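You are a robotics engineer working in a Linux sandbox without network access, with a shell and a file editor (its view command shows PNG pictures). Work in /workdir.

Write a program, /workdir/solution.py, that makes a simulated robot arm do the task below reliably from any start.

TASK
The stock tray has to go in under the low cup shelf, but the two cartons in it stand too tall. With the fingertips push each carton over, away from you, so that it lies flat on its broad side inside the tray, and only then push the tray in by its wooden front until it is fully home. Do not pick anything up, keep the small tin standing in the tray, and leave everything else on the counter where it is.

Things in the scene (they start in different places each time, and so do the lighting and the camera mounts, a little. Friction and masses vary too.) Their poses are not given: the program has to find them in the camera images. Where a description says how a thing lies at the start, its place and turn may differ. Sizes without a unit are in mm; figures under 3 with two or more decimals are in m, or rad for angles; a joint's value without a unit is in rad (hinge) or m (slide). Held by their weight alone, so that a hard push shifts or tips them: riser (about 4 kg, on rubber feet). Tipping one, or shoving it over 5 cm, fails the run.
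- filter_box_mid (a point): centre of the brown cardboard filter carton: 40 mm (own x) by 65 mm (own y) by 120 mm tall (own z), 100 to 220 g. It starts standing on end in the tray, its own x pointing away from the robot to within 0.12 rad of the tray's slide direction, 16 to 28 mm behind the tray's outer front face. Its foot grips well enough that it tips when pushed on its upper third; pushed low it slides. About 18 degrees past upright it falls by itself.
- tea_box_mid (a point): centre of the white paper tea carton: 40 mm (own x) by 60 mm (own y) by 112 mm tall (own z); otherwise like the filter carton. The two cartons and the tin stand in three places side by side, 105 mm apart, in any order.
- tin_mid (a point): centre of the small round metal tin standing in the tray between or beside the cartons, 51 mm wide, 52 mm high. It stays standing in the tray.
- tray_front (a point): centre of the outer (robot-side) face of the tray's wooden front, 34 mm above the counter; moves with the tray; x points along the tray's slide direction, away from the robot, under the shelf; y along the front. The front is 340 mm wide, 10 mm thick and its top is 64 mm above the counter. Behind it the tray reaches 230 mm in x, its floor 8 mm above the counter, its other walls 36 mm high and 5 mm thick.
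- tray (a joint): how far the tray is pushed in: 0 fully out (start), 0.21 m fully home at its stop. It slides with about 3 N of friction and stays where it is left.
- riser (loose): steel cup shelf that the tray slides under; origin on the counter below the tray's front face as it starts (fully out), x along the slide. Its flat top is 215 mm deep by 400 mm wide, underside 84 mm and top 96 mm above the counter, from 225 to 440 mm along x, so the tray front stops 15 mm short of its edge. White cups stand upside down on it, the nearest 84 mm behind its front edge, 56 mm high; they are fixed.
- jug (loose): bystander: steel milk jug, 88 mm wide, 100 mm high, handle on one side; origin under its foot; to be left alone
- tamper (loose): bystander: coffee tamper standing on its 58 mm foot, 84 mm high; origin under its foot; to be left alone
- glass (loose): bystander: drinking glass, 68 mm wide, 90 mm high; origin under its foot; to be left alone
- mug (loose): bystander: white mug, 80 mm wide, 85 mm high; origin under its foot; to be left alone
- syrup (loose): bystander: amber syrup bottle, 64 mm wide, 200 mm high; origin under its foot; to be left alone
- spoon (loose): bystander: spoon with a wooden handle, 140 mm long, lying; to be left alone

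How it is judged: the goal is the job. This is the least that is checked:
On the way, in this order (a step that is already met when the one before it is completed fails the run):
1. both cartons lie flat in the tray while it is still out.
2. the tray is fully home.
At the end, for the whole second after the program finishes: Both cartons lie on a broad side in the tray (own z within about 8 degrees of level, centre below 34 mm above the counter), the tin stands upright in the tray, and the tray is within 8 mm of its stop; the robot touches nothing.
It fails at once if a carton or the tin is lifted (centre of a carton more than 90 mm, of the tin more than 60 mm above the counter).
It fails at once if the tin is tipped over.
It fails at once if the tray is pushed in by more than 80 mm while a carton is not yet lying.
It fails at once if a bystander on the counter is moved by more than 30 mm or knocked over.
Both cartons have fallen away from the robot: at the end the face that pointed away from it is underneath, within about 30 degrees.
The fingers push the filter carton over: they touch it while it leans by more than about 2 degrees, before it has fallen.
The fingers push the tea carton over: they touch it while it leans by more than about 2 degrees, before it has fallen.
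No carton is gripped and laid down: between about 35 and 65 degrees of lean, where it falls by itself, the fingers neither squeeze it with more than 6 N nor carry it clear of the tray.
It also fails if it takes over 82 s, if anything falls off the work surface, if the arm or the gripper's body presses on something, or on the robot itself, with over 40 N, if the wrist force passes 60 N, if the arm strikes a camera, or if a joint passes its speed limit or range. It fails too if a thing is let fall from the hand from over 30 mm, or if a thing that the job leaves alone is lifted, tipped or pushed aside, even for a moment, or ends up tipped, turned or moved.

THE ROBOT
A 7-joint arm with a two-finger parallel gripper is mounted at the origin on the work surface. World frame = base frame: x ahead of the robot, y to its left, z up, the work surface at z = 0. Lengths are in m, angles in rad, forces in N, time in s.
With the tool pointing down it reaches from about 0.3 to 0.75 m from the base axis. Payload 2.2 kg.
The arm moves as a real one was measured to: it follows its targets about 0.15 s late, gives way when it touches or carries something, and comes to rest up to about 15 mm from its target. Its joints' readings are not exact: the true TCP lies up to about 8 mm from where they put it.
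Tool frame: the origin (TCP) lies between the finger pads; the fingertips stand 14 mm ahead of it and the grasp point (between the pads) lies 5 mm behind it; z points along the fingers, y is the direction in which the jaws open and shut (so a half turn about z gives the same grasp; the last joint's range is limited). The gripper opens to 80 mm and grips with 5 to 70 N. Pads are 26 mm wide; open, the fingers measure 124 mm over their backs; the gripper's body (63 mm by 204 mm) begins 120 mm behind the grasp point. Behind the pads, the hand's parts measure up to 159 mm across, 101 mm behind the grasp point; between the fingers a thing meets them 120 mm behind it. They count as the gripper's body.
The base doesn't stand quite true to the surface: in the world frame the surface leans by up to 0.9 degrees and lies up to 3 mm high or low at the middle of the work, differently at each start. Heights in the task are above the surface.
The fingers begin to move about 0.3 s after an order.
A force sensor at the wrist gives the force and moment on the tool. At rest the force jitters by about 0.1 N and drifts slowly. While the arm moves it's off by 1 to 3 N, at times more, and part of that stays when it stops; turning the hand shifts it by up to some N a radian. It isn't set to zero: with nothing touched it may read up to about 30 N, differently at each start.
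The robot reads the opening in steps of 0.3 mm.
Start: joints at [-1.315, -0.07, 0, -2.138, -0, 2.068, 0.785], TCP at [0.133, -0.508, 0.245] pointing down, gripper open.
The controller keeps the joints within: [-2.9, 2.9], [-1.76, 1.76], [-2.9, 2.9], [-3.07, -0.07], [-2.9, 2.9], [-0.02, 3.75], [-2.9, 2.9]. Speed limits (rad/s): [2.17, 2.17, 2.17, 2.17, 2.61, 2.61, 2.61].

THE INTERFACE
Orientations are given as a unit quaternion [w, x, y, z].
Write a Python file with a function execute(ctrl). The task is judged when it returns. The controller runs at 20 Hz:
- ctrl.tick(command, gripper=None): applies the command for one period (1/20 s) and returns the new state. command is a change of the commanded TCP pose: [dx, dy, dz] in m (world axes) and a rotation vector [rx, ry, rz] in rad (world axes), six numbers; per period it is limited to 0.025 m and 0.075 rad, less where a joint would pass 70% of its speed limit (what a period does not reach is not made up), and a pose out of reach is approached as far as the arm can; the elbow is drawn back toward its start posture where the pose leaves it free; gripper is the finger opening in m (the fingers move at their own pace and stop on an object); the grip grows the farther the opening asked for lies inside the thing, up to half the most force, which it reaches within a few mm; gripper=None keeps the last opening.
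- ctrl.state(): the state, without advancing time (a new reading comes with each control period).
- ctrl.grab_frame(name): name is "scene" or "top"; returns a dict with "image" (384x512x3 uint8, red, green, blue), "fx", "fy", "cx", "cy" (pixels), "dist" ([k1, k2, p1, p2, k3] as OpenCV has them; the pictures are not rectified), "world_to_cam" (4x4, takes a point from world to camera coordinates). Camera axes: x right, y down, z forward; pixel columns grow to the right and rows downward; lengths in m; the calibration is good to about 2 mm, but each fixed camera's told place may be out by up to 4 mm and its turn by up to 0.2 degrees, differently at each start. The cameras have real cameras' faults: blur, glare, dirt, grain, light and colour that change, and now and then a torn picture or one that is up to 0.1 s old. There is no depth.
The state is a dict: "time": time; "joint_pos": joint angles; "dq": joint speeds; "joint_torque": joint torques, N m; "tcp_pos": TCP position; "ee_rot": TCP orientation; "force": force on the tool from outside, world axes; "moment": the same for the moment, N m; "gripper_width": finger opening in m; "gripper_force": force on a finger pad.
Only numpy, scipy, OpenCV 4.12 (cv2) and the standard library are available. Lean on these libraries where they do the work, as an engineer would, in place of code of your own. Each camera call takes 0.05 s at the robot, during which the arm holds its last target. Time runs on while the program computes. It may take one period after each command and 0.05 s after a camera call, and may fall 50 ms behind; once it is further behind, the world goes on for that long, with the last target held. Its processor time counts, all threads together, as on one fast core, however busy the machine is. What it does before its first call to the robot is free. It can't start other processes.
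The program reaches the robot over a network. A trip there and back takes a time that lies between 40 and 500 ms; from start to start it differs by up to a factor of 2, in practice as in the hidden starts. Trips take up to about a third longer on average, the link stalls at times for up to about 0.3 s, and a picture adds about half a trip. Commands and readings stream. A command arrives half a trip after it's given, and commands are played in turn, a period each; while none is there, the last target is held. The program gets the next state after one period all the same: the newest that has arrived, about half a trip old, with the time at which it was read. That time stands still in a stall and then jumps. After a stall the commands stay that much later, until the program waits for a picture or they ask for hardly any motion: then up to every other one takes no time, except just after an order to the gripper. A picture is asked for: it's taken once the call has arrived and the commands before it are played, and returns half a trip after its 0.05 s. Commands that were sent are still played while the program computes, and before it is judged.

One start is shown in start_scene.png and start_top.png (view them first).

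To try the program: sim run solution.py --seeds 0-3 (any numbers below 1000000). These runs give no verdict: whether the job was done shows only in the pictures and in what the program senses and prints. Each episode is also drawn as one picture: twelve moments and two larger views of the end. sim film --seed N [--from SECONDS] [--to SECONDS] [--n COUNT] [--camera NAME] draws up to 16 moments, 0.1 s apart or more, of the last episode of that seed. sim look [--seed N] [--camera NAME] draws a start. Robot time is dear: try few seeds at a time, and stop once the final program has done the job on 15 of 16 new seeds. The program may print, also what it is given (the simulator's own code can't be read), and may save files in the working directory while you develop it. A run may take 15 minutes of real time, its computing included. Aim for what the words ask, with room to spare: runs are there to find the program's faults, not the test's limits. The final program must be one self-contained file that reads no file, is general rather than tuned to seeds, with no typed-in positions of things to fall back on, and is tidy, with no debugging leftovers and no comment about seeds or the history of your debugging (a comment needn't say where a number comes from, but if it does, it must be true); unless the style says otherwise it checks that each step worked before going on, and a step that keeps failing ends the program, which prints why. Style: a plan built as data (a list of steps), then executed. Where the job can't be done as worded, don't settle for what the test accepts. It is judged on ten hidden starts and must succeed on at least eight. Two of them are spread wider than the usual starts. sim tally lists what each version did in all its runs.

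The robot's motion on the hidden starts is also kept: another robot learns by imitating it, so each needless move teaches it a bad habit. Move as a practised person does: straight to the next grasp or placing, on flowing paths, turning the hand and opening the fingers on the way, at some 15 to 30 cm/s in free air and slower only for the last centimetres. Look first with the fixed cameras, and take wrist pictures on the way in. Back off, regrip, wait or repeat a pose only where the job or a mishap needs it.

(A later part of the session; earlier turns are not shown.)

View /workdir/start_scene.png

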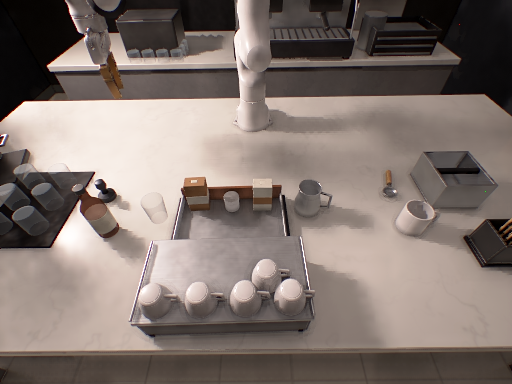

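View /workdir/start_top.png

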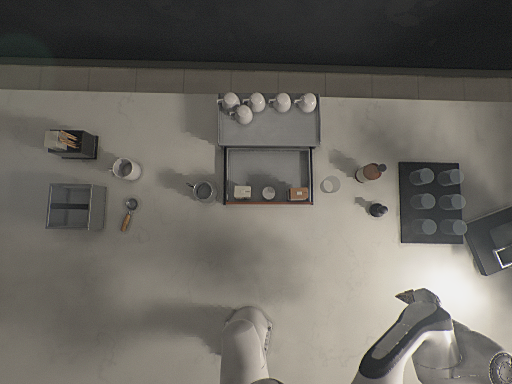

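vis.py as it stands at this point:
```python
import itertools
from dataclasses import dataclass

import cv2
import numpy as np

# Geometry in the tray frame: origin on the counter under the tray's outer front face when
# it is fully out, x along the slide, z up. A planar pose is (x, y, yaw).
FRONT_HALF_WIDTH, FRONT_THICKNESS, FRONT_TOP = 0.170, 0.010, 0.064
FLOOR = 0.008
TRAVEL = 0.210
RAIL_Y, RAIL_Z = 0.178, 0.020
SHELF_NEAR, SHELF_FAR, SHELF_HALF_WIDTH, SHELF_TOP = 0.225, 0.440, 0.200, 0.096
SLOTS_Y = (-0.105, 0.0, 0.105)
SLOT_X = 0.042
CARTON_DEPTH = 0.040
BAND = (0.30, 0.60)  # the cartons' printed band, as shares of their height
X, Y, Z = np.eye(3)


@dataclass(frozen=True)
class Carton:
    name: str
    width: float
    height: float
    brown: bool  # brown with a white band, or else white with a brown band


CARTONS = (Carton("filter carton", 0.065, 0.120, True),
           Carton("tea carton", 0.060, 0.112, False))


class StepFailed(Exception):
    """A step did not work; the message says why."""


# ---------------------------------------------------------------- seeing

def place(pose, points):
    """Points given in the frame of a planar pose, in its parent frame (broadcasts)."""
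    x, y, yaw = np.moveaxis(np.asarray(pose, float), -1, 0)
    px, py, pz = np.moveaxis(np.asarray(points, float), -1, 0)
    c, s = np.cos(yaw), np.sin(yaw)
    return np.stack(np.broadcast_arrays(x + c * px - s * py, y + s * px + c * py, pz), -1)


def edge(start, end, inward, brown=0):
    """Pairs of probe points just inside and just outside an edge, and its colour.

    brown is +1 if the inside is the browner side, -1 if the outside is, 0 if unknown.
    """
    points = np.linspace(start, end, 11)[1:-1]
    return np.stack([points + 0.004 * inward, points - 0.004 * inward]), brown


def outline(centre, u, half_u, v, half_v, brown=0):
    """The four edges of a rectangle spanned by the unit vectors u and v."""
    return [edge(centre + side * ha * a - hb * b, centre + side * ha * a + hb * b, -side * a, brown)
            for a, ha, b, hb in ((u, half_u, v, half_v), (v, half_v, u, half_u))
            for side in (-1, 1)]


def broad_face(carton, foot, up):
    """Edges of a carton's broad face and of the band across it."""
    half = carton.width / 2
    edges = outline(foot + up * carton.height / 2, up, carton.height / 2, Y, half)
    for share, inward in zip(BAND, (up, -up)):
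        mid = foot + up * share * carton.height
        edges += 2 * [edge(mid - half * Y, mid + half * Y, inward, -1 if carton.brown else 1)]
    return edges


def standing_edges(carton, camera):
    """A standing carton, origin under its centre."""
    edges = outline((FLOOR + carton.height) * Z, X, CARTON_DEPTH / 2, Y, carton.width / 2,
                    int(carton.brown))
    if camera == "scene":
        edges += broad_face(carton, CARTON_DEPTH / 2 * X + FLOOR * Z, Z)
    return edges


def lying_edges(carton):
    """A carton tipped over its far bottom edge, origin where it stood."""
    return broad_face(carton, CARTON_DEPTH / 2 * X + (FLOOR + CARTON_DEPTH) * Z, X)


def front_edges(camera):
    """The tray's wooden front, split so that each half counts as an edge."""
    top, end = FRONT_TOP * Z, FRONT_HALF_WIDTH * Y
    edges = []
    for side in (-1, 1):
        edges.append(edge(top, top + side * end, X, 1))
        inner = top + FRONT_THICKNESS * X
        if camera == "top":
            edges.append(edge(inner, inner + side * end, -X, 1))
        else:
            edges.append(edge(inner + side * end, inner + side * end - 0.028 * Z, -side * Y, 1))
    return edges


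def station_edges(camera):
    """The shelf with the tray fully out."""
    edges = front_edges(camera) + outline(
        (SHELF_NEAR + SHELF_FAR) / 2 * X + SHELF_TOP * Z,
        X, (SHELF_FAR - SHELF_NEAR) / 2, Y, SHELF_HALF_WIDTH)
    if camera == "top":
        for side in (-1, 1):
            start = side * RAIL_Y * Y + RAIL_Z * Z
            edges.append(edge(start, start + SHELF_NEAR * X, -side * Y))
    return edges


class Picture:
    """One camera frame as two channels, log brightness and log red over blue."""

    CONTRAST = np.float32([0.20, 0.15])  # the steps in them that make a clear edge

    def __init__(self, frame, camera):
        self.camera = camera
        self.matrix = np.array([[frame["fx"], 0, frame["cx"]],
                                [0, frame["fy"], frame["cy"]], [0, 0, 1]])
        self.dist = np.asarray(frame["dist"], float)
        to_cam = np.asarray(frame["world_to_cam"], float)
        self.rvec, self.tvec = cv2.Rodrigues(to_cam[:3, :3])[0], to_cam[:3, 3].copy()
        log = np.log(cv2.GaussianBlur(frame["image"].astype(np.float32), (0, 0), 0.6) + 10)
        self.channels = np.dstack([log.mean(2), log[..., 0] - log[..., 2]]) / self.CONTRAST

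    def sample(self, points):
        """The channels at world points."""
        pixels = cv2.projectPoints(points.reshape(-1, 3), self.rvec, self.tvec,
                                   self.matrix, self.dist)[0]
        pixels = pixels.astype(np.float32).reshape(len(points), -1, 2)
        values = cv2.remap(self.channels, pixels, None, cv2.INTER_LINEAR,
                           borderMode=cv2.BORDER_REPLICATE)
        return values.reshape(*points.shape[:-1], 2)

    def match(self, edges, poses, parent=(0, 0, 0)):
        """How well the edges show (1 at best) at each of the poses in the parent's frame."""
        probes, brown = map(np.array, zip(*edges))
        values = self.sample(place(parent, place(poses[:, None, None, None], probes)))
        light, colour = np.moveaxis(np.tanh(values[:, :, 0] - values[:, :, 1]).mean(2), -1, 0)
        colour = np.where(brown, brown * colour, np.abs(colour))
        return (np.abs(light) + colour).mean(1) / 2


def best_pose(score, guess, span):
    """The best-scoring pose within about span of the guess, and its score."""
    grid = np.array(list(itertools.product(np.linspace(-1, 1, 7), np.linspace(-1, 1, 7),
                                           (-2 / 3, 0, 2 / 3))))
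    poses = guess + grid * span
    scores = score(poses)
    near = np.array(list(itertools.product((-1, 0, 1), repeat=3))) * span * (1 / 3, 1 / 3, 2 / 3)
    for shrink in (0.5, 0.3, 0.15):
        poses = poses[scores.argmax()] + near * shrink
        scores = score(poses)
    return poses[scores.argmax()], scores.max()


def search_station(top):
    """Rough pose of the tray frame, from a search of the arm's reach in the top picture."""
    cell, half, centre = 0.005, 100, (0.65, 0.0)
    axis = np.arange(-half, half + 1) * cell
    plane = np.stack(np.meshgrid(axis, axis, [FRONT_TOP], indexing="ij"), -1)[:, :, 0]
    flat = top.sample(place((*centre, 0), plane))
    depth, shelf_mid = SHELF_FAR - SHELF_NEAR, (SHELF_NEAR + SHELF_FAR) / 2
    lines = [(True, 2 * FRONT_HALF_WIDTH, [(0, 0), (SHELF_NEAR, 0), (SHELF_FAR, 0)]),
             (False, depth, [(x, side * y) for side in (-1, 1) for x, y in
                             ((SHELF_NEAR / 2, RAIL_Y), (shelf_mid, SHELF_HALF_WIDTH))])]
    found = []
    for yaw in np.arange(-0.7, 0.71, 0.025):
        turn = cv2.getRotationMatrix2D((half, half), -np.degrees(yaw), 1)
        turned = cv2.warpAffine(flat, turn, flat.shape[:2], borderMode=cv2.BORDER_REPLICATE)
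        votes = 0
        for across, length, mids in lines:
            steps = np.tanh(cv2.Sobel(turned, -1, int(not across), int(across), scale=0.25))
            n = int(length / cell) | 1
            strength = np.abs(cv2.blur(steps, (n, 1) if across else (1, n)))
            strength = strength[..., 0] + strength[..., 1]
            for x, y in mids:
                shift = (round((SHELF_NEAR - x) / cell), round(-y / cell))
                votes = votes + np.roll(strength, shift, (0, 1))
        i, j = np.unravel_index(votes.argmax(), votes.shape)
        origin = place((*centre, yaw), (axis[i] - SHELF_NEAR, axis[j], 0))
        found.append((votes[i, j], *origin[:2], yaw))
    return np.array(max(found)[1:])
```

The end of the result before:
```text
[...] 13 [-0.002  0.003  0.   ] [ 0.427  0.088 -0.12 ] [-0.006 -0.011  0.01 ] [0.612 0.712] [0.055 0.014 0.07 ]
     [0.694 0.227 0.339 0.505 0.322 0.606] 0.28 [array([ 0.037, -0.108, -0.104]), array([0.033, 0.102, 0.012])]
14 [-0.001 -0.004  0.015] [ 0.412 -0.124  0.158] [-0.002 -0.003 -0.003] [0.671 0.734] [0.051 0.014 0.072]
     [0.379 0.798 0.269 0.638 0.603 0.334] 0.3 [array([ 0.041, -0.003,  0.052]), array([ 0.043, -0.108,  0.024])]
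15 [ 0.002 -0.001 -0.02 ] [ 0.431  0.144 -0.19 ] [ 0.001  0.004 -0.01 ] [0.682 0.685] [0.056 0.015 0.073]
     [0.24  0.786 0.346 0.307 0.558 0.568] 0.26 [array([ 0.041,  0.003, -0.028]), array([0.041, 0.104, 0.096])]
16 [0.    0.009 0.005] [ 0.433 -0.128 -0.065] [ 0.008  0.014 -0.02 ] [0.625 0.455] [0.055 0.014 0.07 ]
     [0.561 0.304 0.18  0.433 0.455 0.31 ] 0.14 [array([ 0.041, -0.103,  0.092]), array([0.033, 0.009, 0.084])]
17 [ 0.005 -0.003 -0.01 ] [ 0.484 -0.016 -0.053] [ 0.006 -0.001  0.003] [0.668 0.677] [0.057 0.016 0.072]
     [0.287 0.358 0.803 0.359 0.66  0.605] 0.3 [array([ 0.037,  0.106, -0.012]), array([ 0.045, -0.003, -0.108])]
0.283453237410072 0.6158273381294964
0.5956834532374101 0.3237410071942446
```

```bash
cd /workdir; cat > kin.py <<'E'
import numpy as np
from scipy.spatial.transform import Rotation as R
from scipy.optimize import least_squares
np.set_printoptions(precision=3,suppress=True,linewidth=200)
DH=[(0,.333,0),(0,0,-1),(0,.316,1),(.0825,0,1),(-.0825,.384,-1),(0,0,1),(.088,0,1)]
def fk(q,L):
    T=np.eye(4)
    for (a,d,al),t in zip(DH,q):
        A=np.eye(4);A[:3,:3]=R.from_euler('XZ',[al*np.pi/2,t]).as_matrix();A[:3,3]=R.from_euler('x',al*np.pi/2).apply([a,0,d]);T=T@A
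    return T[:3,3]+T[:3,2]*(.107+L),R.from_matrix(T[:3,:3])*R.from_euler('z',-np.pi/4)
q0=np.array([-1.315,-.06636,0,-2.13757,0,2.06807,.785])
if __name__=='__main__':
    p,r=fk(q0,0);L=p[2]-.24334;print(p,L,r.as_quat())
    for tilt in (0,.2,.35):
      for x,y,z,yaw in [(.31,0,.115,0),(.36,0,.115,0),(.34,0,.05,0),(.36,.15,.05,-.35),(.72,.15,.05,.3),(.77,.2,.05,0)]:
        Rt=R.from_euler('ZYX',[yaw,-tilt,np.pi])
        def f(q):
            p,r=fk(q,L);return np.r_[p-[x,y,z],(r*Rt.inv()).as_rotvec(),1e-3*q[2]]
        s=least_squares(f,np.r_[0,q0[1:]]);print(tilt,(x,y,z,yaw),s.x,round(s.cost,6))
E
python3 kin.py
python3 -c "
import cv2,pickle
T=[cv2.resize(pickle.load(open(f'data/s{s}.pkl','rb'))[1][1]['image'][0:120,70:170,::-1],None,fx=6,fy=6,interpolation=cv2.INTER_CUBIC) for s in (8,9,17)]
cv2.imwrite('z.png',cv2.hconcat(T))"
```

View /workdir/z.png

```text
[ 0.133 -0.508  0.435] 0.19130476717398837 [-0.792  0.611  0.001  0.001]
0 (0.31, 0, 0.115, 0) [-0.    -0.55   0.    -2.965  0.     2.415  0.785] 0.0
0 (0.36, 0, 0.115, 0) [ 0.    -0.364  0.    -2.818  0.     2.454  0.785] 0.0
0 (0.34, 0, 0.05, 0) [ 0.    -0.218 -0.    -2.914 -0.     2.696  0.785] 0.0
0 (0.36, 0.15, 0.05, -0.35) [ 0.395 -0.082 -0.    -2.759  0.     2.677  1.53 ] 0.0
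0 (0.72, 0.15, 0.05, 0.3) [ 0.205  0.795  0.    -1.372  0.     2.166  0.691] 0.0
0 (0.77, 0.2, 0.05, 0) [ 0.254  1.096 -0.    -0.829 -0.     1.925  1.04 ] 0.0
0.2 (0.31, 0, 0.115, 0) [ 0.    -0.741  0.    -3.155  0.     2.614  0.785] 0.0
0.2 (0.36, 0, 0.115, 0) [-0.    -0.503 -0.    -3.008  0.     2.705  0.785] 0.0
0.2 (0.34, 0, 0.05, 0) [ 0.    -0.29  -0.    -3.092  0.     3.002  0.785] 0.0
0.2 (0.36, 0.15, 0.05, -0.35) [ 0.395 -0.128  0.    -2.866 -0.493  2.853  1.997] 0.0
0.2 (0.72, 0.15, 0.05, 0.3) [ 0.201  0.653  0.    -1.69   0.035  2.542  0.659] 0.0
0.2 (0.77, 0.2, 0.05, 0) [ 0.268  0.846 -0.    -1.343 -0.076  2.38   1.103] 0.0
0.35 (0.31, 0, 0.115, 0) [ 0.    -0.882 -0.    -3.298  0.     2.766  0.785] 0.0
0.35 (0.36, 0, 0.115, 0) [-0.    -0.574  0.    -3.143 -0.     2.919  0.785] 0.0
0.35 (0.34, 0, 0.05, 0) [-0.    -0.265 -0.    -3.204 -0.     3.289  0.785] 0.0
0.35 (0.36, 0.15, 0.05, -0.35) [ 0.38  -0.13  -0.    -2.872 -1.055  2.875  2.524] 0.0
0.35 (0.72, 0.15, 0.05, 0.3) [ 0.203  0.598 -0.    -1.866  0.102  2.81   0.598] 0.0
0.35 (0.77, 0.2, 0.05, 0) [ 0.269  0.762  0.    -1.561 -0.196  2.653  1.212] 0.0
```

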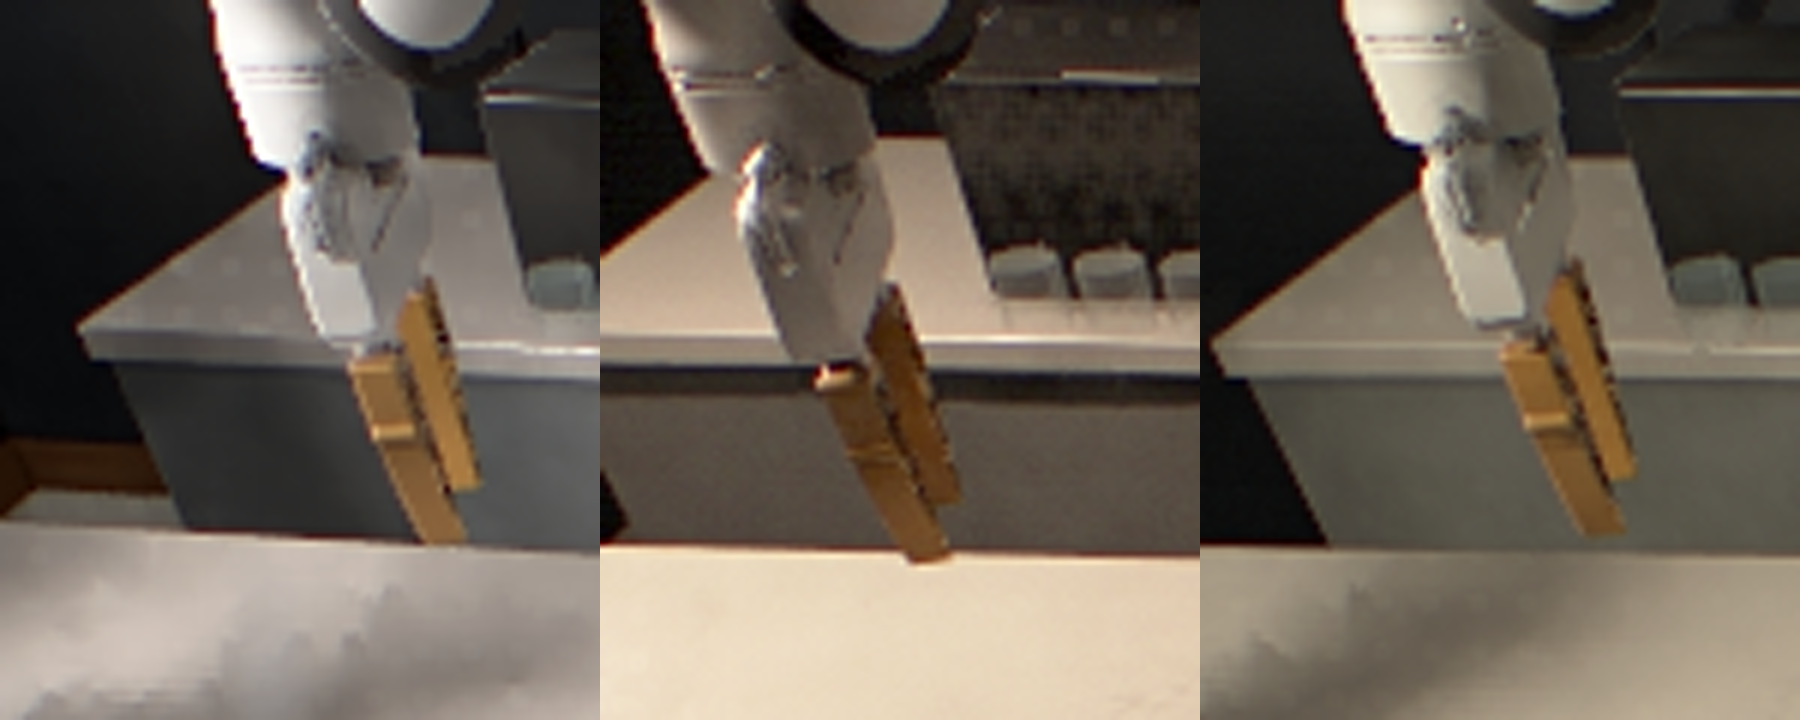

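```bash
cd /workdir; python3 - <<'E'
v=open('vis.py').read()
v=v.replace('''import itertools
from dataclasses import dataclass

import cv2
import numpy as np
''','''"""Tip two cartons over inside the stock tray, then push the tray home under the cup shelf.

The tray and the cartons are found by matching their known edges in the two fixed cameras.
From that a plan is built as a list of steps; each step is checked before the next begins.
"""
import itertools
from collections import deque
from dataclasses import dataclass

import cv2
import numpy as np
from scipy.interpolate import BSpline
from scipy.spatial.transform import Rotation, Slerp
''')
v=v.replace('''X, Y, Z = np.eye(3)
''','''X, Y, Z = np.eye(3)

# Motion. Paths are those of the "tip": the leading edge of the closed fingertips.
PERIOD = 0.05
TIP_IN_TOOL = np.array([0.013, 0.0, 0.014])
TILT = 0.08  # the fingers lean forward so that their tips touch first
FREE_SPEED, SLIDE_SPEED, TOUCH_SPEED, CREEP_SPEED = 0.28, 0.15, 0.08, 0.03
ACCELERATION = 0.6
STANDOFF = 0.026
PUSH_BELOW_TOP = 0.022
FRONT_PUSH_HEIGHT = 0.036
BUMP_FORCE = 20.0
STOP_FORCE = 6.0  # over the force that slides the tray
TRIES = 3

# Least edge matches that count as seen.
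STATION_MATCH, CARTON_MATCH = 0.45, 0.36
''')
v=v.replace('''    grid = np.array(list(itertools.product(np.linspace(-1, 1, 7), np.linspace(-1, 1, 7),
                                           (-2 / 3, 0, 2 / 3))))
    poses = guess + grid * span
    scores = score(poses)
    near = np.array(list(itertools.product((-1, 0, 1), repeat=3))) * span * (1 / 3, 1 / 3, 2 / 3)
    for shrink in (0.5, 0.3, 0.15):
        poses = poses[scores.argmax()] + near * shrink
        scores = score(poses)
    return poses[scores.argmax()], scores.max()
''','''    for count, share in ((7, 1.0), (3, 0.2), (3, 0.1)):
        grid = np.array(list(itertools.product(np.linspace(-share, share, count), repeat=3)))
        poses = guess + grid * span
        scores = score(poses)
        guess = poses[scores.argmax()]
    return guess, scores.max()
''')
v+='''

@dataclass
class Scene:
    """Where things are. Carton poses are in the tray frame."""
    seen_by: dict  # camera -> the tray frame's pose as that camera sees it
    cartons: dict  # Carton -> pose where it stands

    @property
    def pose(self):
        return np.mean(list(self.seen_by.values()), 0)

    def fit(self, pictures, edges_for, guess, span):
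        """Best pose in the tray frame, and its match, of edges_for(camera) in the pictures."""
        models = [(p, edges_for(p.camera), self.seen_by[p.camera]) for p in pictures]
        return best_pose(lambda poses: np.mean([p.match(edges, poses, tray)
                                                for p, edges, tray in models], 0), guess, span)


def grab(ctrl, camera):
    return Picture(ctrl.grab_frame(camera), camera)


def read_scene(pictures):
    """Locate the tray and the standing cartons in a top and a scene picture."""
    scene, guess = Scene({}, {}), search_station(pictures[0])
    matches = []
    for picture in pictures:
        edges = station_edges(picture.camera)
        guess, match = best_pose(lambda poses: picture.match(edges, poses), guess,
                                 (0.016, 0.016, 0.03))
        scene.seen_by[picture.camera] = guess
        matches.append(match)
    if np.mean(matches) < STATION_MATCH:
        raise StepFailed("the tray and its shelf cannot be made out")
    fits = [[scene.fit(pictures, lambda camera: standing_edges(carton, camera),
                       (SLOT_X, y, 0), (0.012, 0.012, 0.12)) for y in SLOTS_Y]
            for carton in CARTONS]
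    _, slots = linear_sum_assignment([[match for _, match in row] for row in fits], maximize=True)
    for carton, row, slot in zip(CARTONS, fits, slots):
        scene.cartons[carton], match = row[slot]
        if match < CARTON_MATCH:
            raise StepFailed(f"the {carton.name} cannot be made out")
    return scene


# ---------------------------------------------------------------- moving

def trajectory(points, speeds):
    """A smooth path from rest to rest, guided by control points with a top speed at each.

    Returns one position per period and the share of the way done at each.
    """
    degree = min(2, len(points) - 1)
    knots = np.r_[[0] * degree, np.linspace(0, 1, len(points) - degree + 1), [1] * degree]
    dense = BSpline(knots, np.c_[points, speeds], degree)(np.linspace(0, 1, 400))
    path, limit = dense[:, :3], dense[:, 3]
    way = np.r_[0, np.cumsum(np.linalg.norm(np.diff(path, axis=0), axis=1) + 1e-9)]
    bend = np.linalg.norm(np.gradient(np.gradient(path, way, axis=0), way, axis=0), axis=1)
    square = np.minimum(limit ** 2, ACCELERATION / (bend + 1e-9))
    square[[0, -1]] = 0
    gain = 2 * ACCELERATION * way
    square = np.minimum(np.minimum.accumulate(square - gain) + gain,
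                        np.minimum.accumulate((square + gain)[::-1])[::-1] - gain)
    speed = np.sqrt(np.maximum(square, 0))
    time = np.r_[0, np.cumsum(2 * np.diff(way) / (speed[1:] + speed[:-1]))]
    ticks = np.linspace(0, time[-1], int(np.ceil(time[-1] / PERIOD)) + 1)[1:]
    return (np.column_stack([np.interp(ticks, time, column) for column in path.T]),
            np.interp(ticks, time, way) / way[-1])


class Hand:
    """Moves the tip along paths given in the tray frame, facing along the slide."""

    def __init__(self, ctrl, tray_pose):
        self.ctrl = ctrl
        self.origin = np.r_[tray_pose[:2], 0]
        self.axes = Rotation.from_euler("z", tray_pose[2])
        self.facing = self.axes * Rotation.from_euler("YX", [-TILT, np.pi])
        self.state = ctrl.state()
        self.sent_pos, self.sent_rot = np.array(self.state["tcp_pos"]), self.rotation
        self.target = self.tip
        self.trim = np.zeros(3)

    @property
    def rotation(self):
        return Rotation.from_quat(np.roll(self.state["ee_rot"], -1))

    @property
    def tip(self):
        """The measured tip in the tray frame."""
        world = self.state["tcp_pos"] + self.rotation.apply(TIP_IN_TOOL)
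        return self.axes.apply(world - self.origin, inverse=True)

    @property
    def force(self):
        return self.axes.apply(self.state["force"], inverse=True)

    def tick(self, target, rotation):
        tcp = self.origin + self.axes.apply(target + self.trim) - rotation.apply(TIP_IN_TOOL)
        turn = (rotation * self.sent_rot.inv()).as_rotvec()
        self.state = self.ctrl.tick(np.r_[tcp - self.sent_pos, turn], gripper=0.0)
        self.sent_pos, self.sent_rot, self.target = tcp, rotation, target

    def follow(self, waypoints, until=None):
        """Follow (point, top speed) waypoints; True if until() ended the move early."""
        points, speeds = zip((self.target, waypoints[0][1]), *waypoints)
        path, done = trajectory(np.array(points), speeds)
        turned = np.sin(np.minimum(done / 0.8, 1) * np.pi / 2)
        rotations = Slerp([0, 1], Rotation.concatenate([self.sent_rot, self.facing]))(turned)
        start_force = self.force
        for i, target in enumerate(path):
            self.tick(target, rotations[i])
            if until and until():
                return True
            if np.linalg.norm(self.force - start_force) > BUMP_FORCE:
                raise StepFailed("bump")
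        return False


def push_point(carton, pose):
    return place(pose, (-CARTON_DEPTH / 2, 0, FLOOR + carton.height - PUSH_BELOW_TOP))


def execute(ctrl):
    scene = read_scene([grab(ctrl, "top"), grab(ctrl, "scene")])
    print(scene)
    hand = Hand(ctrl, scene.pose)
    order = sorted(CARTONS, key=lambda c: scene.cartons[c][1])
    A, B = [push_point(c, scene.cartons[c]) for c in order]
    def stroke(p): return [(p, TOUCH_SPEED), (p + (.028, 0, .008), TOUCH_SPEED), (p + (.054, 0, .009), TOUCH_SPEED)]
    hand.follow([(A - .045 * X, FREE_SPEED), (A - .012 * X, TOUCH_SPEED)] + stroke(A))
    hand.follow([(A - .045 * X, FREE_SPEED), (B - STANDOFF * X, FREE_SPEED)])
    grab(ctrl, "scene")
    hand.follow(stroke(B))
    F = FRONT_PUSH_HEIGHT * Z
    hand.follow([(np.array([-.035, B[1] / 2, B[2] + .01]), FREE_SPEED), (F - STANDOFF * X, FREE_SPEED)])
    grab(ctrl, "scene")
    f0 = hand.force
    hand.follow([(F + x * X, v) for x, v in ((0, TOUCH_SPEED), (.02, TOUCH_SPEED), (.04, SLIDE_SPEED), (.18, SLIDE_SPEED), (.19, CREEP_SPEED), (.2, CREEP_SPEED), (.25, CREEP_SPEED))],
                until=lambda: f0[0] - hand.force[0] > 11)
    hand.follow([(hand.target - .05 * X, FREE_SPEED), (hand.target + (-.07, 0, .04), FREE_SPEED)])
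    grab(ctrl, "top"); grab(ctrl, "scene")
'''
v=v.replace("from scipy.spatial","from scipy.optimize import linear_sum_assignment\nfrom scipy.spatial")
open('solution.py','w').write(v)
E
cat > tail.py <<'E'


_exec=execute
def execute(ctrl):
    import pickle
    L=dict(t=[],f=[])
    tick=Hand.tick
    def t(self,*a,**k):
        tick(self,*a,**k); L['t'].append(dict(self.state,target=self.target,tip=self.tip,F=self.force,trim=self.trim.copy(),rerr=(self.rotation*self.sent_rot.inv()).as_rotvec()))
    Hand.tick=t
    class C:
        def __getattr__(s,n): return getattr(ctrl,n)
        def grab_frame(s,n):
            f=ctrl.grab_frame(n); L['f'].append((n,len(L['t']),f)); return f
    try: _exec(C())
    finally:
        Hand.tick=tick
        k=int(L['f'][0][2]['image'].sum()); print('LOG',k); pickle.dump(L,open(f'/workdir/data/r_{k}.pkl','wb'))
E
cat > go.sh <<'E'
cat solution.py tail.py > dev.py; sim run dev.py --seeds $1 > run.log; cat run.log
python3 - <<'P'
import re,os
for s,k in re.findall(r'seed (\d+):.*?LOG (\d+)',open('run.log').read(),re.S): os.rename(f'data/r_{k}.pkl',f'data/r{s}.pkl')
P
E
python3 - <<'E'
from solution import *
import pickle,time
np.set_printoptions(precision=3,suppress=True,linewidth=200)
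for s in range(18):
    fr=pickle.load(open(f'data/s{s}.pkl','rb'))[1];t=time.process_time()
    sc=read_scene([Picture(fr[0],'top'),Picture(fr[1],'scene')]);print(s,sc.pose,sc.seen_by['top']-sc.seen_by['scene'],*sc.cartons.values(),round(time.process_time()-t,2))
E
bash go.sh 4
```

```text
0 [ 0.402 -0.156 -0.213] [-0.002 -0.009 -0.001] [0.039 0.007 0.016] [ 0.045  0.106 -0.028] 0.24
1 [0.458 0.036 0.208] [-0.011  0.005 -0.01 ] [ 0.038 -0.104 -0.028] [ 0.042 -0.002 -0.04 ] 0.23
2 [ 0.452 -0.108 -0.185] [ 0.002 -0.002  0.001] [ 0.039  0.    -0.12 ] [ 0.046 -0.105  0.04 ] 0.22
3 [ 0.433 -0.136  0.027] [-0.005  0.002  0.001] [ 0.042  0.101 -0.012] [ 0.039 -0.108  0.12 ] 0.22
4 [ 0.449 -0.036 -0.195] [0.002 0.    0.023] [ 0.042 -0.103 -0.08 ] [ 0.044  0.001 -0.024] 0.21
5 [ 0.477 -0.006 -0.092] [-0.002 -0.002  0.013] [ 0.035  0.005 -0.108] [0.041 0.111 0.056] 0.21
6 [ 0.449 -0.056 -0.058] [-0.005  0.     0.017] [ 0.044  0.004 -0.056] [ 0.048 -0.102  0.08 ] 0.21
7 [ 0.474  0.079 -0.121] [ 0.004 -0.002  0.007] [0.036 0.102 0.068] [ 0.038 -0.102  0.052] 0.21
8 [0.441 0.043 0.132] [-0.011  0.005 -0.003] [ 0.038  0.    -0.052] [ 0.047 -0.107  0.004] 0.21
9 [0.477 0.022 0.117] [ 0.004  0.007 -0.009] [ 0.042 -0.104  0.068] [0.035 0.101 0.056] 0.22
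10 [ 0.452 -0.026 -0.153] [-0.005 -0.005  0.013] [0.039 0.003 0.044] [ 0.04  -0.109  0.096] 0.22
11 [ 0.429  0.043 -0.21 ] [-0.007  0.002  0.01 ] [ 0.043  0.104 -0.068] [0.048 0.001 0.068] 0.21
12 [ 0.437  0.133 -0.133] [-0.007  0.003  0.011] [ 0.038 -0.102 -0.108] [ 0.046  0.004 -0.012] 0.22
13 [ 0.425  0.082 -0.113] [ 0.007  0.012 -0.013] [ 0.036 -0.108 -0.12 ] [0.034 0.102 0.012] 0.23
14 [ 0.41  -0.125  0.157] [0.002 0.004 0.003] [ 0.041 -0.003  0.068] [ 0.043 -0.104 -0.012] 0.23
15 [ 0.432  0.15  -0.206] [ 0.     0.005 -0.013] [ 0.042 -0.002  0.004] [0.041 0.102 0.108] 0.22
16 [ 0.436 -0.115 -0.061] [-0.011 -0.005  0.01 ] [ 0.042 -0.109  0.056] [0.035 0.    0.104] 0.22
17 [ 0.487 -0.016 -0.053] [-0.004  0.     0.   ] [ 0.037  0.105 -0.012] [ 0.045 -0.004 -0.104] 0.22
seed 4: ran (14.22 s, 0.23 s of it while the program computed)
  peaks (forces smoothed over 0.04 s; joint_speed as a share of its limit): {'wrist_N': 15.61, 'joint_speed': 0.33}
  printed:
    Scene(seen_by={'top': array([ 0.44989499, -0.03599139, -0.184     ]), 'scene': array([ 0.44829499, -0.03599139, -0.207     ])}, cartons={Carton(name='filter carton', width=0.065, height=0.12, brown=True): array([ 0.042 , -0.1026, -0.08  ]), Carton(name='tea carton', width=0.06, height=0.112, brown=False): array([ 0.0436,  0.0012, -0.024 ])})
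    LOG 60796554
seed 4 drawn, picture: /workdir/pics/film_19_4.png
1 run
```

View /workdir/pics/film_19_4.png

```bash
cd /workdir; cat > show.py <<'E'
import pickle,sys,numpy as np
np.set_printoptions(precision=1,suppress=True,linewidth=200,formatter={'float':lambda x:f'{x:7.1f}'})
L=pickle.load(open(f'data/r{sys.argv[1]}.pkl','rb'));T=L['t'];st=int(sys.argv[2])
a=int(sys.argv[3]) if len(sys.argv)>3 else 0
for i in range(a,len(T),st):
    t=T[i];print(f"{i:3d} {t['time']:5.2f}",t['target']*1e3,t['tip']*1e3,t['F']-T[0]['F'],t['trim']*1e3,t['rerr']*1e3,round(t['gripper_width']*1e3),round(t['joint_pos'][3],2))
print([(n,i) for n,i,_ in L['f']])
E
python3 show.py 4 2
```

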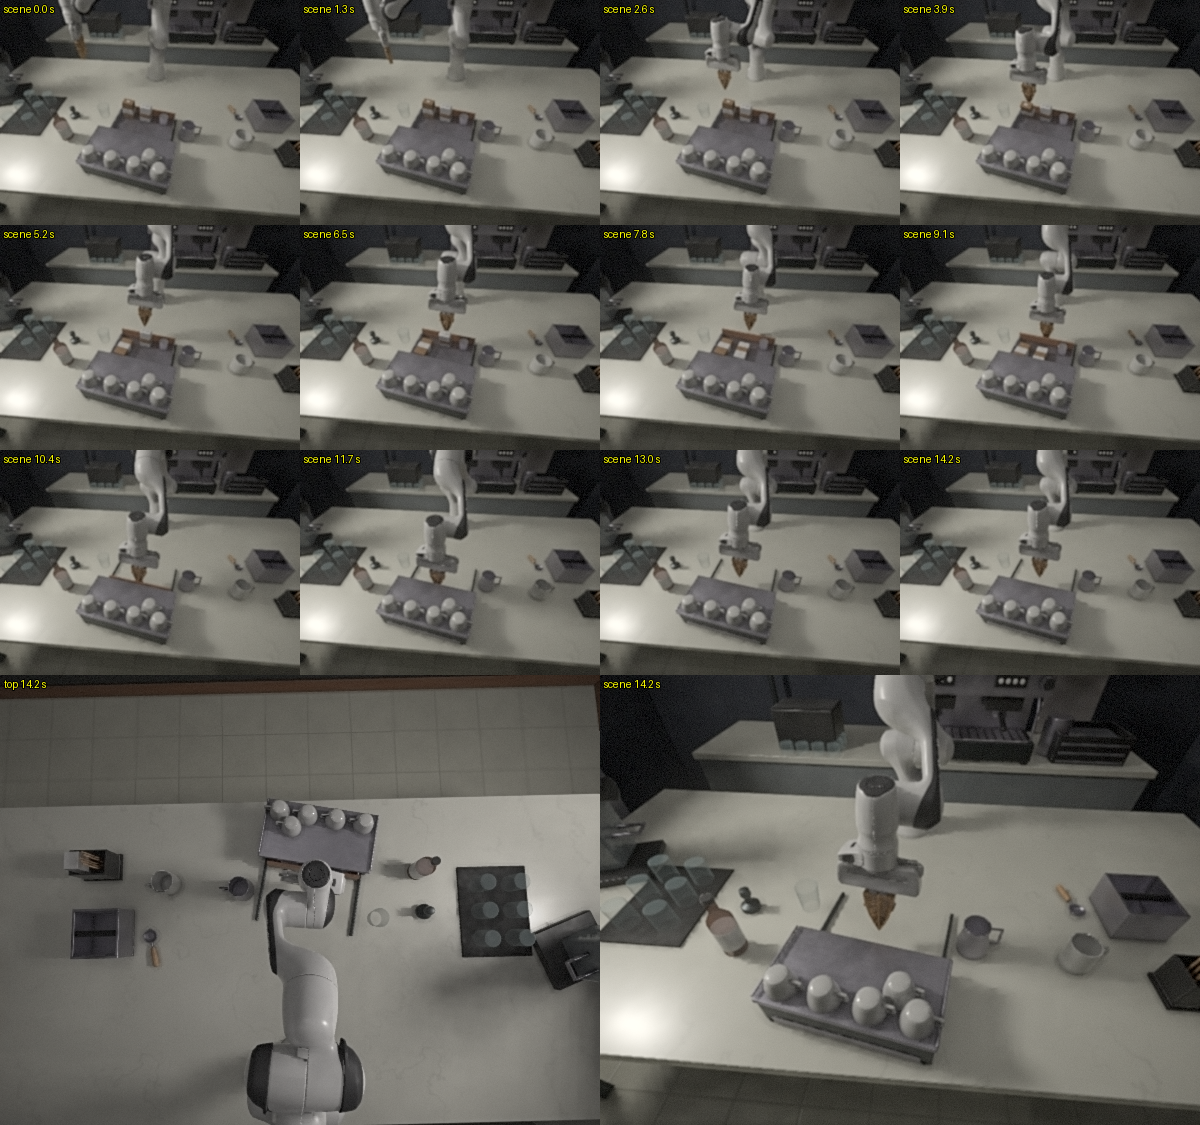

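```text
  0  0.60 [ -211.9  -533.6   228.6] [ -213.0  -536.0   229.3] [    0.0     0.0     0.0] [    0.0     0.0     0.0] [    0.5     0.6   -10.1] 80 -2.14
  2  0.71 [ -209.8  -528.9   227.3] [ -213.0  -536.0   229.3] [   -0.1     0.2     0.0] [    0.0     0.0     0.0] [    1.6     1.7   -30.3] 80 -2.14
  4  0.81 [ -205.8  -519.6   224.7] [ -213.0  -535.9   229.2] [   -0.0    -0.1     0.5] [    0.0     0.0     0.0] [    3.9     4.0   -69.6] 80 -2.14
  6  0.91 [ -199.0  -504.0   220.3] [ -212.2  -534.1   227.8] [    0.2     0.6     0.2] [    0.0     0.0     0.0] [   10.3     8.9  -129.9] 80 -2.14
  8  1.01 [ -189.9  -483.3   214.4] [ -209.1  -528.1   224.0] [   -0.4    -0.6    -0.2] [    0.0     0.0     0.0] [   22.2    17.3  -192.8] 78 -2.15
 10  1.11 [ -179.2  -459.1   207.5] [ -203.4  -515.6   218.7] [    0.4    -0.2     0.7] [    0.0     0.0     0.0] [   36.3    28.8  -245.2] 69 -2.17
 12  1.21 [ -168.5  -434.7   200.6] [ -195.1  -498.6   213.2] [   -0.5    -1.5    -0.0] [    0.0     0.0     0.0] [   43.0    38.7  -275.2] 59 -2.22
 14  1.31 [ -157.7  -410.4   193.7] [ -184.3  -475.8   206.8] [    0.1     0.7    -0.6] [    0.0     0.0     0.0] [   46.6    43.6  -281.6] 49 -2.27
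 16  1.41 [ -146.9  -386.2   186.8] [ -172.8  -449.8   200.0] [    2.0    -0.2    -1.0] [    0.0     0.0     0.0] [   47.0    45.6  -274.8] 39 -2.34
 18  1.51 [ -136.2  -362.1   180.0] [ -162.1  -423.8   193.3] [    1.1    -0.2    -2.2] [    0.0     0.0     0.0] [   44.8    45.9  -262.5] 29 -2.4
 20  1.60 [ -125.4  -338.2   173.2] [ -152.9  -400.8   187.3] [    0.2    -0.6     0.2] [    0.0     0.0     0.0] [   42.2    45.5  -254.9] 20 -2.45
 22  1.71 [ -114.7  -314.5   166.5] [ -141.9  -374.2   180.1] [   -0.0    -0.4    -0.3] [    0.0     0.0     0.0] [   38.5    43.5  -229.9] 9 -2.51
 24  1.80 [ -104.0  -291.0   159.9] [ -132.4  -352.0   173.8] [    1.4    -0.4    -0.2] [    0.0     0.0     0.0] [   35.8    42.5  -216.9] 2 -2.55
 26  1.91 [  -93.4  -267.7   153.3] [ -120.8  -325.8   166.5] [    1.7     0.2     0.1] [    0.0     0.0     0.0] [   32.2    40.6  -189.0] 1 -2.6
 28  2.01 [  -82.8  -244.8   146.8] [ -110.3  -301.9   159.9] [    0.6    -1.0     1.4] [    0.0     0.0     0.0] [   28.8    39.0  -166.5] 1 -2.63
 30  2.11 [  -72.3  -222.3   140.4] [  -99.8  -278.4   153.5] [    0.3    -0.3     0.8] [    0.0     0.0     0.0] [   25.2    37.1  -143.1] 1 -2.66
 32  2.21 [  -61.8  -200.2   134.1] [  -89.4  -255.1   147.3] [   -0.1     0.2     1.2] [    0.0     0.0     0.0] [   21.4    34.9  -119.3] 1 -2.68
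 34  2.31 [  -51.4  -178.7   128.0] [  -79.3  -232.2   141.4] [    0.6     1.4    -0.5] [    0.0     0.0     0.0] [   17.6    31.8   -90.6] 1 -2.7
 36  2.41 [  -41.0  -157.8   122.1] [  -69.8  -209.7   136.7] [    0.7    -0.2    -1.0] [    0.0     0.0     0.0] [   12.9    26.9   -55.8] 1 -2.72
 38  2.51 [  -30.7  -137.8   116.4] [  -60.7  -188.1   132.5] [    0.6    -0.9    -0.1] [    0.0     0.0     0.0] [    7.5    21.5   -21.8] 1 -2.73
 40  2.61 [  -21.2  -120.6   111.5] [  -51.2  -167.3   128.0] [    0.8    -0.7     1.0] [    0.0     0.0     0.0] [    1.7    17.7     3.4] 1 -2.73
 42  2.71 [  -13.8  -108.5   108.1] [  -41.9  -147.2   122.4] [    1.5     0.1    -0.3] [    0.0     0.0     0.0] [   -3.7    14.6    18.8] 1 -2.73
 44  2.81 [   -8.4  -102.0   106.3] [  -33.6  -128.2   116.0] [    0.7     0.4    -0.0] [    0.0     0.0     0.0] [   -6.5    11.2    25.2] 1 -2.73
 46  2.90 [   -3.8  -101.0   106.0] [  -26.3  -113.6   111.6] [    1.1     1.7     0.8] [    0.0     0.0     0.0] [   -5.2     7.7    25.7] 1 -2.72
 48  3.01 [    5.9  -101.0   106.0] [  -18.5  -102.7   108.8] [    1.2     1.5    -0.5] [    0.0     0.0     0.0] [    0.4     3.6    22.5] 1 -2.71
 50  3.11 [   15.1  -101.0   106.0] [  -12.9   -99.2   107.7] [    0.3     0.6    -0.2] [    0.0     0.0     0.0] [    4.4     1.8    19.6] 1 -2.69
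 52  3.21 [   22.9  -101.0   106.8] [   -6.3   -99.6   108.3] [    1.7     0.7     0.1] [    0.0     0.0     0.0] [    2.9     0.1    18.0] 1 -2.67
 54  3.31 [   30.6  -101.0   108.5] [    3.0  -100.4   110.0] [    1.8    -0.2     1.2] [    0.0     0.0     0.0] [    0.3    -2.9    16.9] 1 -2.65
 56  3.41 [   38.2  -101.0   110.6] [   12.4  -100.6   110.6] [    2.0     0.0     0.5] [    0.0     0.0     0.0] [    0.2    -5.0    16.4] 1 -2.62
 58  3.51 [   46.0  -101.0   112.2] [   21.3  -100.6   110.9] [    0.8     0.2     0.7] [    0.0     0.0     0.0] [    1.0    -7.1    16.3] 1 -2.6
 60  3.61 [   53.8  -101.0   113.3] [   30.3  -100.5   111.9] [    1.3     1.6     0.1] [    0.0     0.0     0.0] [    0.9   -11.0    16.3] 1 -2.57
 62  3.71 [   61.7  -101.0   114.1] [   39.2  -100.7   113.6] [    0.4     0.2     0.7] [    0.0     0.0     0.0] [   -0.4   -16.1    16.3] 1 -2.55
 64  3.81 [   69.6  -101.0   114.7] [   48.0  -100.8   115.4] [    0.6    -0.5     0.5] [    0.0     0.0     0.0] [   -2.2   -21.6    16.4] 1 -2.52
 66  3.90 [   75.3  -101.0   115.0] [   55.9  -100.7   116.7] [    0.2    -0.2    -0.9] [    0.0     0.0     0.0] [   -3.4   -26.1    16.5] 1 -2.5
 68  3.97 [   75.3  -101.0   114.9] [   61.7  -100.5   117.2] [    0.8    -0.7    -0.4] [    0.0     0.0     0.0] [   -3.8   -28.9    16.6] 1 -2.49
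 70  3.97 [   69.7  -100.9   114.4] [   61.7  -100.5   117.2] [    0.8    -0.7    -0.4] [    0.0     0.0     0.0] [   -3.8   -28.9    16.6] 1 -2.49
 72  4.21 [   58.4  -100.1   113.3] [   77.8  -100.0   116.1] [    1.9    -0.1     0.1] [    0.0     0.0     0.0] [   -0.9   -32.2    16.6] 1 -2.44
 74  4.31 [   41.7   -97.0   111.5] [   78.8  -100.1   114.6] [    1.4    -0.4    -0.4] [    0.0     0.0     0.0] [    1.2   -29.8    16.6] 1 -2.43
 76  4.41 [   23.0   -89.4   109.1] [   78.3  -100.3   114.0] [    1.3    -0.3     0.5] [    0.0     0.0     0.0] [    2.1   -27.8    16.2] 1 -2.43
 78  4.51 [    9.3   -78.1   106.7] [   76.7  -100.4   113.1] [    2.3     0.2     0.4] [    0.0     0.0     0.0] [    3.6   -23.4    15.6] 1 -2.43
 80  4.61 [   -0.1   -63.1   104.4] [   69.8  -100.5   109.2] [    2.8     0.1     0.2] [    0.0     0.0     0.0] [    5.4   -13.8    14.6] 1 -2.45
 82  4.70 [   -5.2   -43.4   102.1] [   56.1   -99.4   104.1] [    2.5    -0.7    -0.1] [    0.0     0.0     0.0] [    5.7     1.5    15.7] 1 -2.48
 84  4.81 [   -5.7   -23.6   100.1] [   34.6   -93.0    99.7] [    1.7    -1.8     0.9] [    0.0     0.0     0.0] [    6.3    18.7    20.8] 1 -2.54
 86  4.91 [   -4.3    -9.5    98.9] [   16.2   -81.5    98.7] [    0.8    -0.4    -0.6] [    0.0     0.0     0.0] [    6.1    27.0    25.9] 1 -2.59
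 88  5.01 [   -2.9    -1.1    98.2] [    2.6   -66.4    99.4] [   -0.2    -0.6    -0.4] [    0.0     0.0     0.0] [    4.2    29.6    28.3] 1 -2.63
 90  5.11 [   -2.4     1.7    98.0] [   -5.4   -47.3    99.8] [    0.2    -0.1    -0.9] [    0.0     0.0     0.0] [    0.8    27.6    30.0] 1 -2.66
 92  5.57 [    0.6     1.7    98.0] [   -7.5     0.2    99.5] [    1.3     0.3     0.2] [    0.0     0.0     0.0] [   -3.6    12.1    23.0] 1 -2.67
 94  5.67 [    8.2     1.7    98.2] [   -7.5     0.2    99.1] [    1.1     0.2     0.1] [    0.0     0.0     0.0] [   -3.2    12.1    22.4] 1 -2.67
 96  5.77 [   16.1     1.7    98.6] [   -6.5    -0.1    99.1] [    0.5     0.1    -0.0] [    0.0     0.0     0.0] [   -2.9     9.8    20.8] 1 -2.67
 98  5.87 [   24.0     1.7    99.4] [   -2.4    -0.2   100.3] [    0.6    -0.4    -0.3] [    0.0     0.0     0.0] [   -1.0     5.1    18.2] 1 -2.67
100  5.97 [   31.9     1.7   100.6] [    5.1     0.0   102.3] [    1.2    -0.4    -0.5] [    0.0     0.0     0.0] [    0.1    -0.4    17.0] 1 -2.65
102  6.07 [   39.6     1.7   102.5] [   14.0     0.4   103.5] [    1.5     0.2    -0.2] [    0.0     0.0     0.0] [    1.0    -4.6    16.4] 1 -2.62
104  6.16 [   47.3     1.7   104.2] [   22.2     0.7   103.9] [    1.2    -0.3    -1.0] [    0.0     0.0     0.0] [    2.1    -7.3    16.2] 1 -2.6
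106  6.26 [   55.2     1.7   105.3] [   31.3     1.1   104.5] [    0.9     0.1     0.5] [    0.0     0.0     0.0] [    3.2   -10.8    16.2] 1 -2.57
108  6.37 [   63.1     1.7   106.1] [   40.7     1.4   105.6] [    0.4    -0.2     0.3] [    0.0     0.0     0.0] [    3.9   -15.9    16.3] 1 -2.55
110  6.47 [   71.0     1.7   106.7] [   49.5     1.7   107.2] [    0.5    -0.7    -0.7] [    0.0     0.0     0.0] [    3.7   -21.8    16.5] 1 -2.52
112  6.57 [   76.9     1.7   107.0] [   58.3     2.0   108.6] [    1.1     0.8     0.4] [    0.0     0.0     0.0] [    3.5   -27.6    16.7] 1 -2.5
114  6.67 [   76.9     1.7   107.0] [   67.0     2.3   109.4] [    1.3    -0.3     0.1] [    0.0     0.0     0.0] [    3.7   -32.2    16.9] 1 -2.48
116  6.77 [   71.3     1.6   107.0] [   74.6     2.6   109.4] [    1.6     0.3    -0.3] [    0.0     0.0     0.0] [    4.7   -33.2    17.0] 1 -2.45
118  6.86 [   60.2     1.5   106.7] [   78.6     2.8   108.2] [    1.8     0.3     0.2] [    0.0     0.0     0.0] [    6.4   -31.0    16.9] 1 -2.44
120  6.97 [   43.6     1.4   105.3] [   77.9     3.0   106.1] [    2.3    -0.1    -0.1] [    0.0     0.0     0.0] [    8.0   -25.2    17.0] 1 -2.43
122  7.07 [   21.7     1.2   101.2] [   73.9     3.5   103.8] [    2.1    -0.6     0.8] [    0.0     0.0     0.0] [    8.4   -17.7    18.7] 1 -2.44
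124  7.17 [    0.7     0.9    93.0] [   62.5     3.3    99.3] [    2.7    -0.1    -0.0] [    0.0     0.0     0.0] [    7.1    -4.6    21.2] 1 -2.47
126  7.27 [  -13.5     0.7    82.2] [   42.5     2.0    94.2] [    2.3     0.7     1.1] [    0.0     0.0     0.0] [    3.1    13.6    24.2] 1 -2.52
128  7.37 [  -22.4     0.4    68.8] [   16.3     0.6    88.3] [    1.4    -0.3    -0.0] [    0.0     0.0     0.0] [   -0.3    33.2    25.9] 1 -2.59
130  7.47 [  -26.3     0.2    53.4] [   -6.2    -0.4    81.6] [    0.5     1.0     0.9] [    0.0     0.0     0.0] [   -3.8    37.9    26.9] 1 -2.66
132  7.57 [  -26.6     0.1    42.2] [  -21.7    -1.5    72.5] [    0.3    -0.3     1.5] [    0.0     0.0     0.0] [   -7.2    32.8    27.1] 1 -2.71
134  7.67 [  -26.1     0.0    36.7] [  -30.8    -2.3    61.4] [    0.5     1.2     0.2] [    0.0     0.0     0.0] [   -7.2    25.0    25.2] 1 -2.76
136  7.96 [  -25.2     0.0    36.0] [  -33.2    -1.9    36.4] [    0.6     1.1    -0.5] [    0.0     0.0     0.0] [    3.2    13.3    16.8] 1 -2.78
138  8.06 [  -19.5     0.0    36.0] [  -32.4    -1.6    34.4] [    1.4     0.3    -0.5] [    0.0     0.0     0.0] [    4.6    13.0    16.0] 1 -2.78
140  8.16 [  -11.5     0.0    36.0] [  -30.9    -1.2    35.2] [    1.4    -0.3    -0.1] [    0.0     0.0     0.0] [    4.7    10.6    15.7] 1 -2.77
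142  8.26 [   -3.6     0.0    36.0] [  -27.3    -0.9    37.2] [    0.8     0.8     0.5] [    0.0     0.0     0.0] [    4.0     5.1    15.5] 1 -2.77
144  8.35 [    4.3     0.0    36.0] [  -20.9    -0.9    39.7] [    0.5     0.9     0.3] [    0.0     0.0     0.0] [    2.7    -2.5    15.4] 1 -2.76
146  8.46 [   12.2     0.0    36.0] [  -11.5    -0.9    41.4] [   -0.2     0.4     0.3] [    0.0     0.0     0.0] [    2.1    -9.8    15.3] 1 -2.73
148  8.56 [   20.5     0.0    36.0] [   -2.8    -0.8    41.3] [    0.2    -0.3    -0.3] [    0.0     0.0     0.0] [    2.6   -13.5    15.2] 1 -2.71
150  8.66 [   30.5     0.0    36.0] [    5.9    -0.5    40.5] [    1.7    -0.3     0.3] [    0.0     0.0     0.0] [    3.4   -16.2    15.3] 1 -2.68
152  8.76 [   43.1     0.0    36.0] [   12.2    -0.3    38.9] [   -3.0     0.2     1.1] [    0.0     0.0     0.0] [    4.5   -14.5    15.3] 1 -2.66
154  8.86 [   56.8     0.0    36.0] [   19.7    -0.2    38.5] [   -3.7    -0.4     1.2] [    0.0     0.0     0.0] [    4.6   -16.3    15.5] 1 -2.64
156  8.96 [   71.1     0.0    36.0] [   29.1    -0.3    38.7] [   -2.7     0.3     0.0] [    0.0     0.0     0.0] [    5.1   -15.5    15.4] 1 -2.61
158  9.05 [   85.7     0.0    36.0] [   39.9    -0.3    38.7] [   -4.4    -0.5    -0.0] [    0.0     0.0     0.0] [    5.8   -14.4    14.7] 1 -2.57
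160  9.16 [  100.5     0.0    36.0] [   54.7    -0.3    38.6] [   -3.6    -0.4     0.4] [    0.0     0.0     0.0] [    6.7   -14.0    13.2] 1 -2.52
162  9.26 [  115.3     0.0    36.0] [   69.6    -0.2    38.5] [   -2.6    -1.1    -0.3] [    0.0     0.0     0.0] [    7.5   -14.4    11.5] 1 -2.48
164  9.36 [  130.1     0.0    36.0] [   84.7    -0.2    38.4] [   -2.7    -0.6     0.6] [    0.0     0.0     0.0] [    8.1   -14.8     9.6] 1 -2.42
166  9.46 [  144.7     0.0    36.0] [   99.5    -0.2    38.3] [   -2.6    -0.8     0.9] [    0.0     0.0     0.0] [    8.7   -14.9     7.6] 1 -2.37
168  9.55 [  158.7     0.0    36.0] [  112.6    -0.2    38.3] [   -2.4    -0.4     1.1] [    0.0     0.0     0.0] [    9.1   -15.2     5.8] 1 -2.33
170  9.66 [  171.9     0.0    36.0] [  127.7    -0.2    38.3] [   -2.9    -1.0     0.7] [    0.0     0.0     0.0] [    9.5   -14.7     3.5] 1 -2.27
172  9.76 [  183.3     0.0    36.0] [  141.8    -0.2    38.2] [   -3.5    -1.2     0.6] [    0.0     0.0     0.0] [    9.9   -14.4     1.3] 1 -2.22
174  9.86 [  190.0     0.0    36.0] [  155.6    -0.2    38.1] [   -3.7    -1.6     1.1] [    0.0     0.0     0.0] [   10.2   -14.6    -1.0] 1 -2.17
176  9.96 [  193.6     0.0    36.0] [  168.6    -0.2    38.0] [   -2.6    -2.2     0.8] [    0.0     0.0     0.0] [   10.4   -15.0    -3.1] 1 -2.12
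178 10.06 [  196.6     0.0    36.0] [  179.6    -0.2    37.8] [   -2.3    -1.3     1.1] [    0.0     0.0     0.0] [   10.3   -16.2    -4.7] 1 -2.08
180 10.16 [  199.5     0.0    36.0] [  186.9     0.0    37.5] [   -1.8    -1.0     1.6] [    0.0     0.0     0.0] [   10.1   -17.3    -5.4] 1 -2.06
182 10.26 [  202.5     0.0    36.0] [  190.7     0.3    36.9] [   -1.8    -0.4     1.4] [    0.0     0.0     0.0] [    9.8   -16.6    -5.3] 1 -2.04
184 10.36 [  205.5     0.0    36.0] [  193.1     0.4    36.8] [   -2.2    -0.6     0.7] [    0.0     0.0     0.0] [    9.3   -15.3    -5.3] 1 -2.03
186 10.46 [  208.4     0.0    36.0] [  195.2     0.3    36.8] [   -2.7    -0.8     1.2] [    0.0     0.0     0.0] [    8.8   -14.0    -5.4] 1 -2.02
188 10.56 [  211.4     0.0    36.0] [  197.7     0.3    36.8] [   -2.1    -0.5     0.5] [    0.0     0.0     0.0] [    8.4   -13.3    -5.6] 1 -2.01
190 10.66 [  214.4     0.0    36.0] [  200.5     0.3    36.8] [   -2.5    -0.4     0.9] [    0.0     0.0     0.0] [    7.9   -13.2    -5.8] 1 -2.0
192 10.76 [  217.4     0.0    36.0] [  203.6     0.3    36.8] [   -2.5    -0.6     0.5] [    0.0     0.0     0.0] [    7.4   -13.2    -6.1] 1 -1.98
194 10.86 [  220.3     0.0    36.0] [  206.6     0.3    36.8] [   -2.4    -0.1     0.9] [    0.0     0.0     0.0] [    7.0   -13.3    -6.3] 1 -1.97
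196 10.96 [  223.3     0.0    36.0] [  209.6     0.3    36.8] [   -1.9     0.1     1.1] [    0.0     0.0     0.0] [    6.5   -13.3    -6.6] 1 -1.96
198 11.06 [  226.3     0.0    36.0] [  212.6     0.3    36.8] [   -2.4     0.5     1.3] [    0.0     0.0     0.0] [    6.0   -13.2    -6.8] 1 -1.95
200 11.16 [  229.2     0.0    36.0] [  215.6     0.2    36.8] [   -2.4    -0.1     1.3] [    0.0     0.0     0.0] [    5.6   -13.1    -7.1] 1 -1.94
202 11.25 [  232.2     0.0    36.0] [  218.0     0.2    36.7] [   -5.6     0.2     3.6] [    0.0     0.0     0.0] [    5.3   -12.2    -7.3] 1 -1.92
204 11.35 [  235.2     0.0    36.0] [  218.0     0.1    36.6] [   -5.6     0.1     1.8] [    0.0     0.0     0.0] [    5.6    -4.2    -7.3] 1 -1.91
206 11.46 [  238.1     0.0    36.0] [  218.1     0.0    36.6] [   -7.2     0.5     3.4] [    0.0     0.0     0.0] [    5.8     2.7    -7.3] 1 -1.9
208 11.56 [  241.1     0.0    36.0] [  218.1    -0.1    36.6] [   -9.0     0.4     3.9] [    0.0     0.0     0.0] [    6.0     9.3    -7.3] 1 -1.9
210 11.66 [  244.1     0.0    36.0] [  218.2    -0.1    36.6] [   -9.9     0.8     4.4] [    0.0     0.0     0.0] [    6.3    16.0    -7.3] 1 -1.89
212 11.76 [  244.9     0.0    36.0] [  218.3    -0.2    36.7] [  -11.4     0.8     4.9] [    0.0     0.0     0.0] [    6.6    22.9    -7.3] 1 -1.88
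214 11.85 [  239.5     0.0    36.2] [  218.3    -0.3    36.7] [  -12.8     0.4     5.8] [    0.0     0.0     0.0] [    6.9    29.2    -7.4] 1 -1.87
216 11.96 [  228.7     0.0    37.3] [  218.3    -0.4    36.7] [  -13.0     0.5     6.6] [    0.0     0.0     0.0] [    7.2    36.0    -7.4] 1 -1.86
218 12.06 [  212.9     0.0    41.4] [  218.2    -0.4    36.6] [  -12.2     0.3     6.3] [    0.0     0.0     0.0] [    6.9    36.8    -7.2] 1 -1.86
220 12.15 [  196.3     0.0    50.4] [  217.5    -0.3    36.1] [   -3.7     0.4     2.7] [    0.0     0.0     0.0] [    6.5    38.1    -6.9] 1 -1.86
222 12.26 [  184.7     0.0    61.7] [  216.9    -0.2    35.1] [    2.1     0.9    -0.2] [    0.0     0.0     0.0] [    5.2    31.3    -6.2] 1 -1.87
224 12.36 [  178.5     0.0    70.6] [  211.2     0.2    36.3] [    2.4     0.1    -0.6] [    0.0     0.0     0.0] [    3.9    22.9    -4.5] 1 -1.91
226 12.46 [  175.9     0.0    75.4] [  200.1     0.5    44.8] [    1.0     0.1    -1.4] [    0.0     0.0     0.0] [    2.5    21.4    -1.9] 1 -1.96
[('top', 0), ('scene', 0), ('scene', 91), ('scene', 136), ('top', 228), ('scene', 228)]
```

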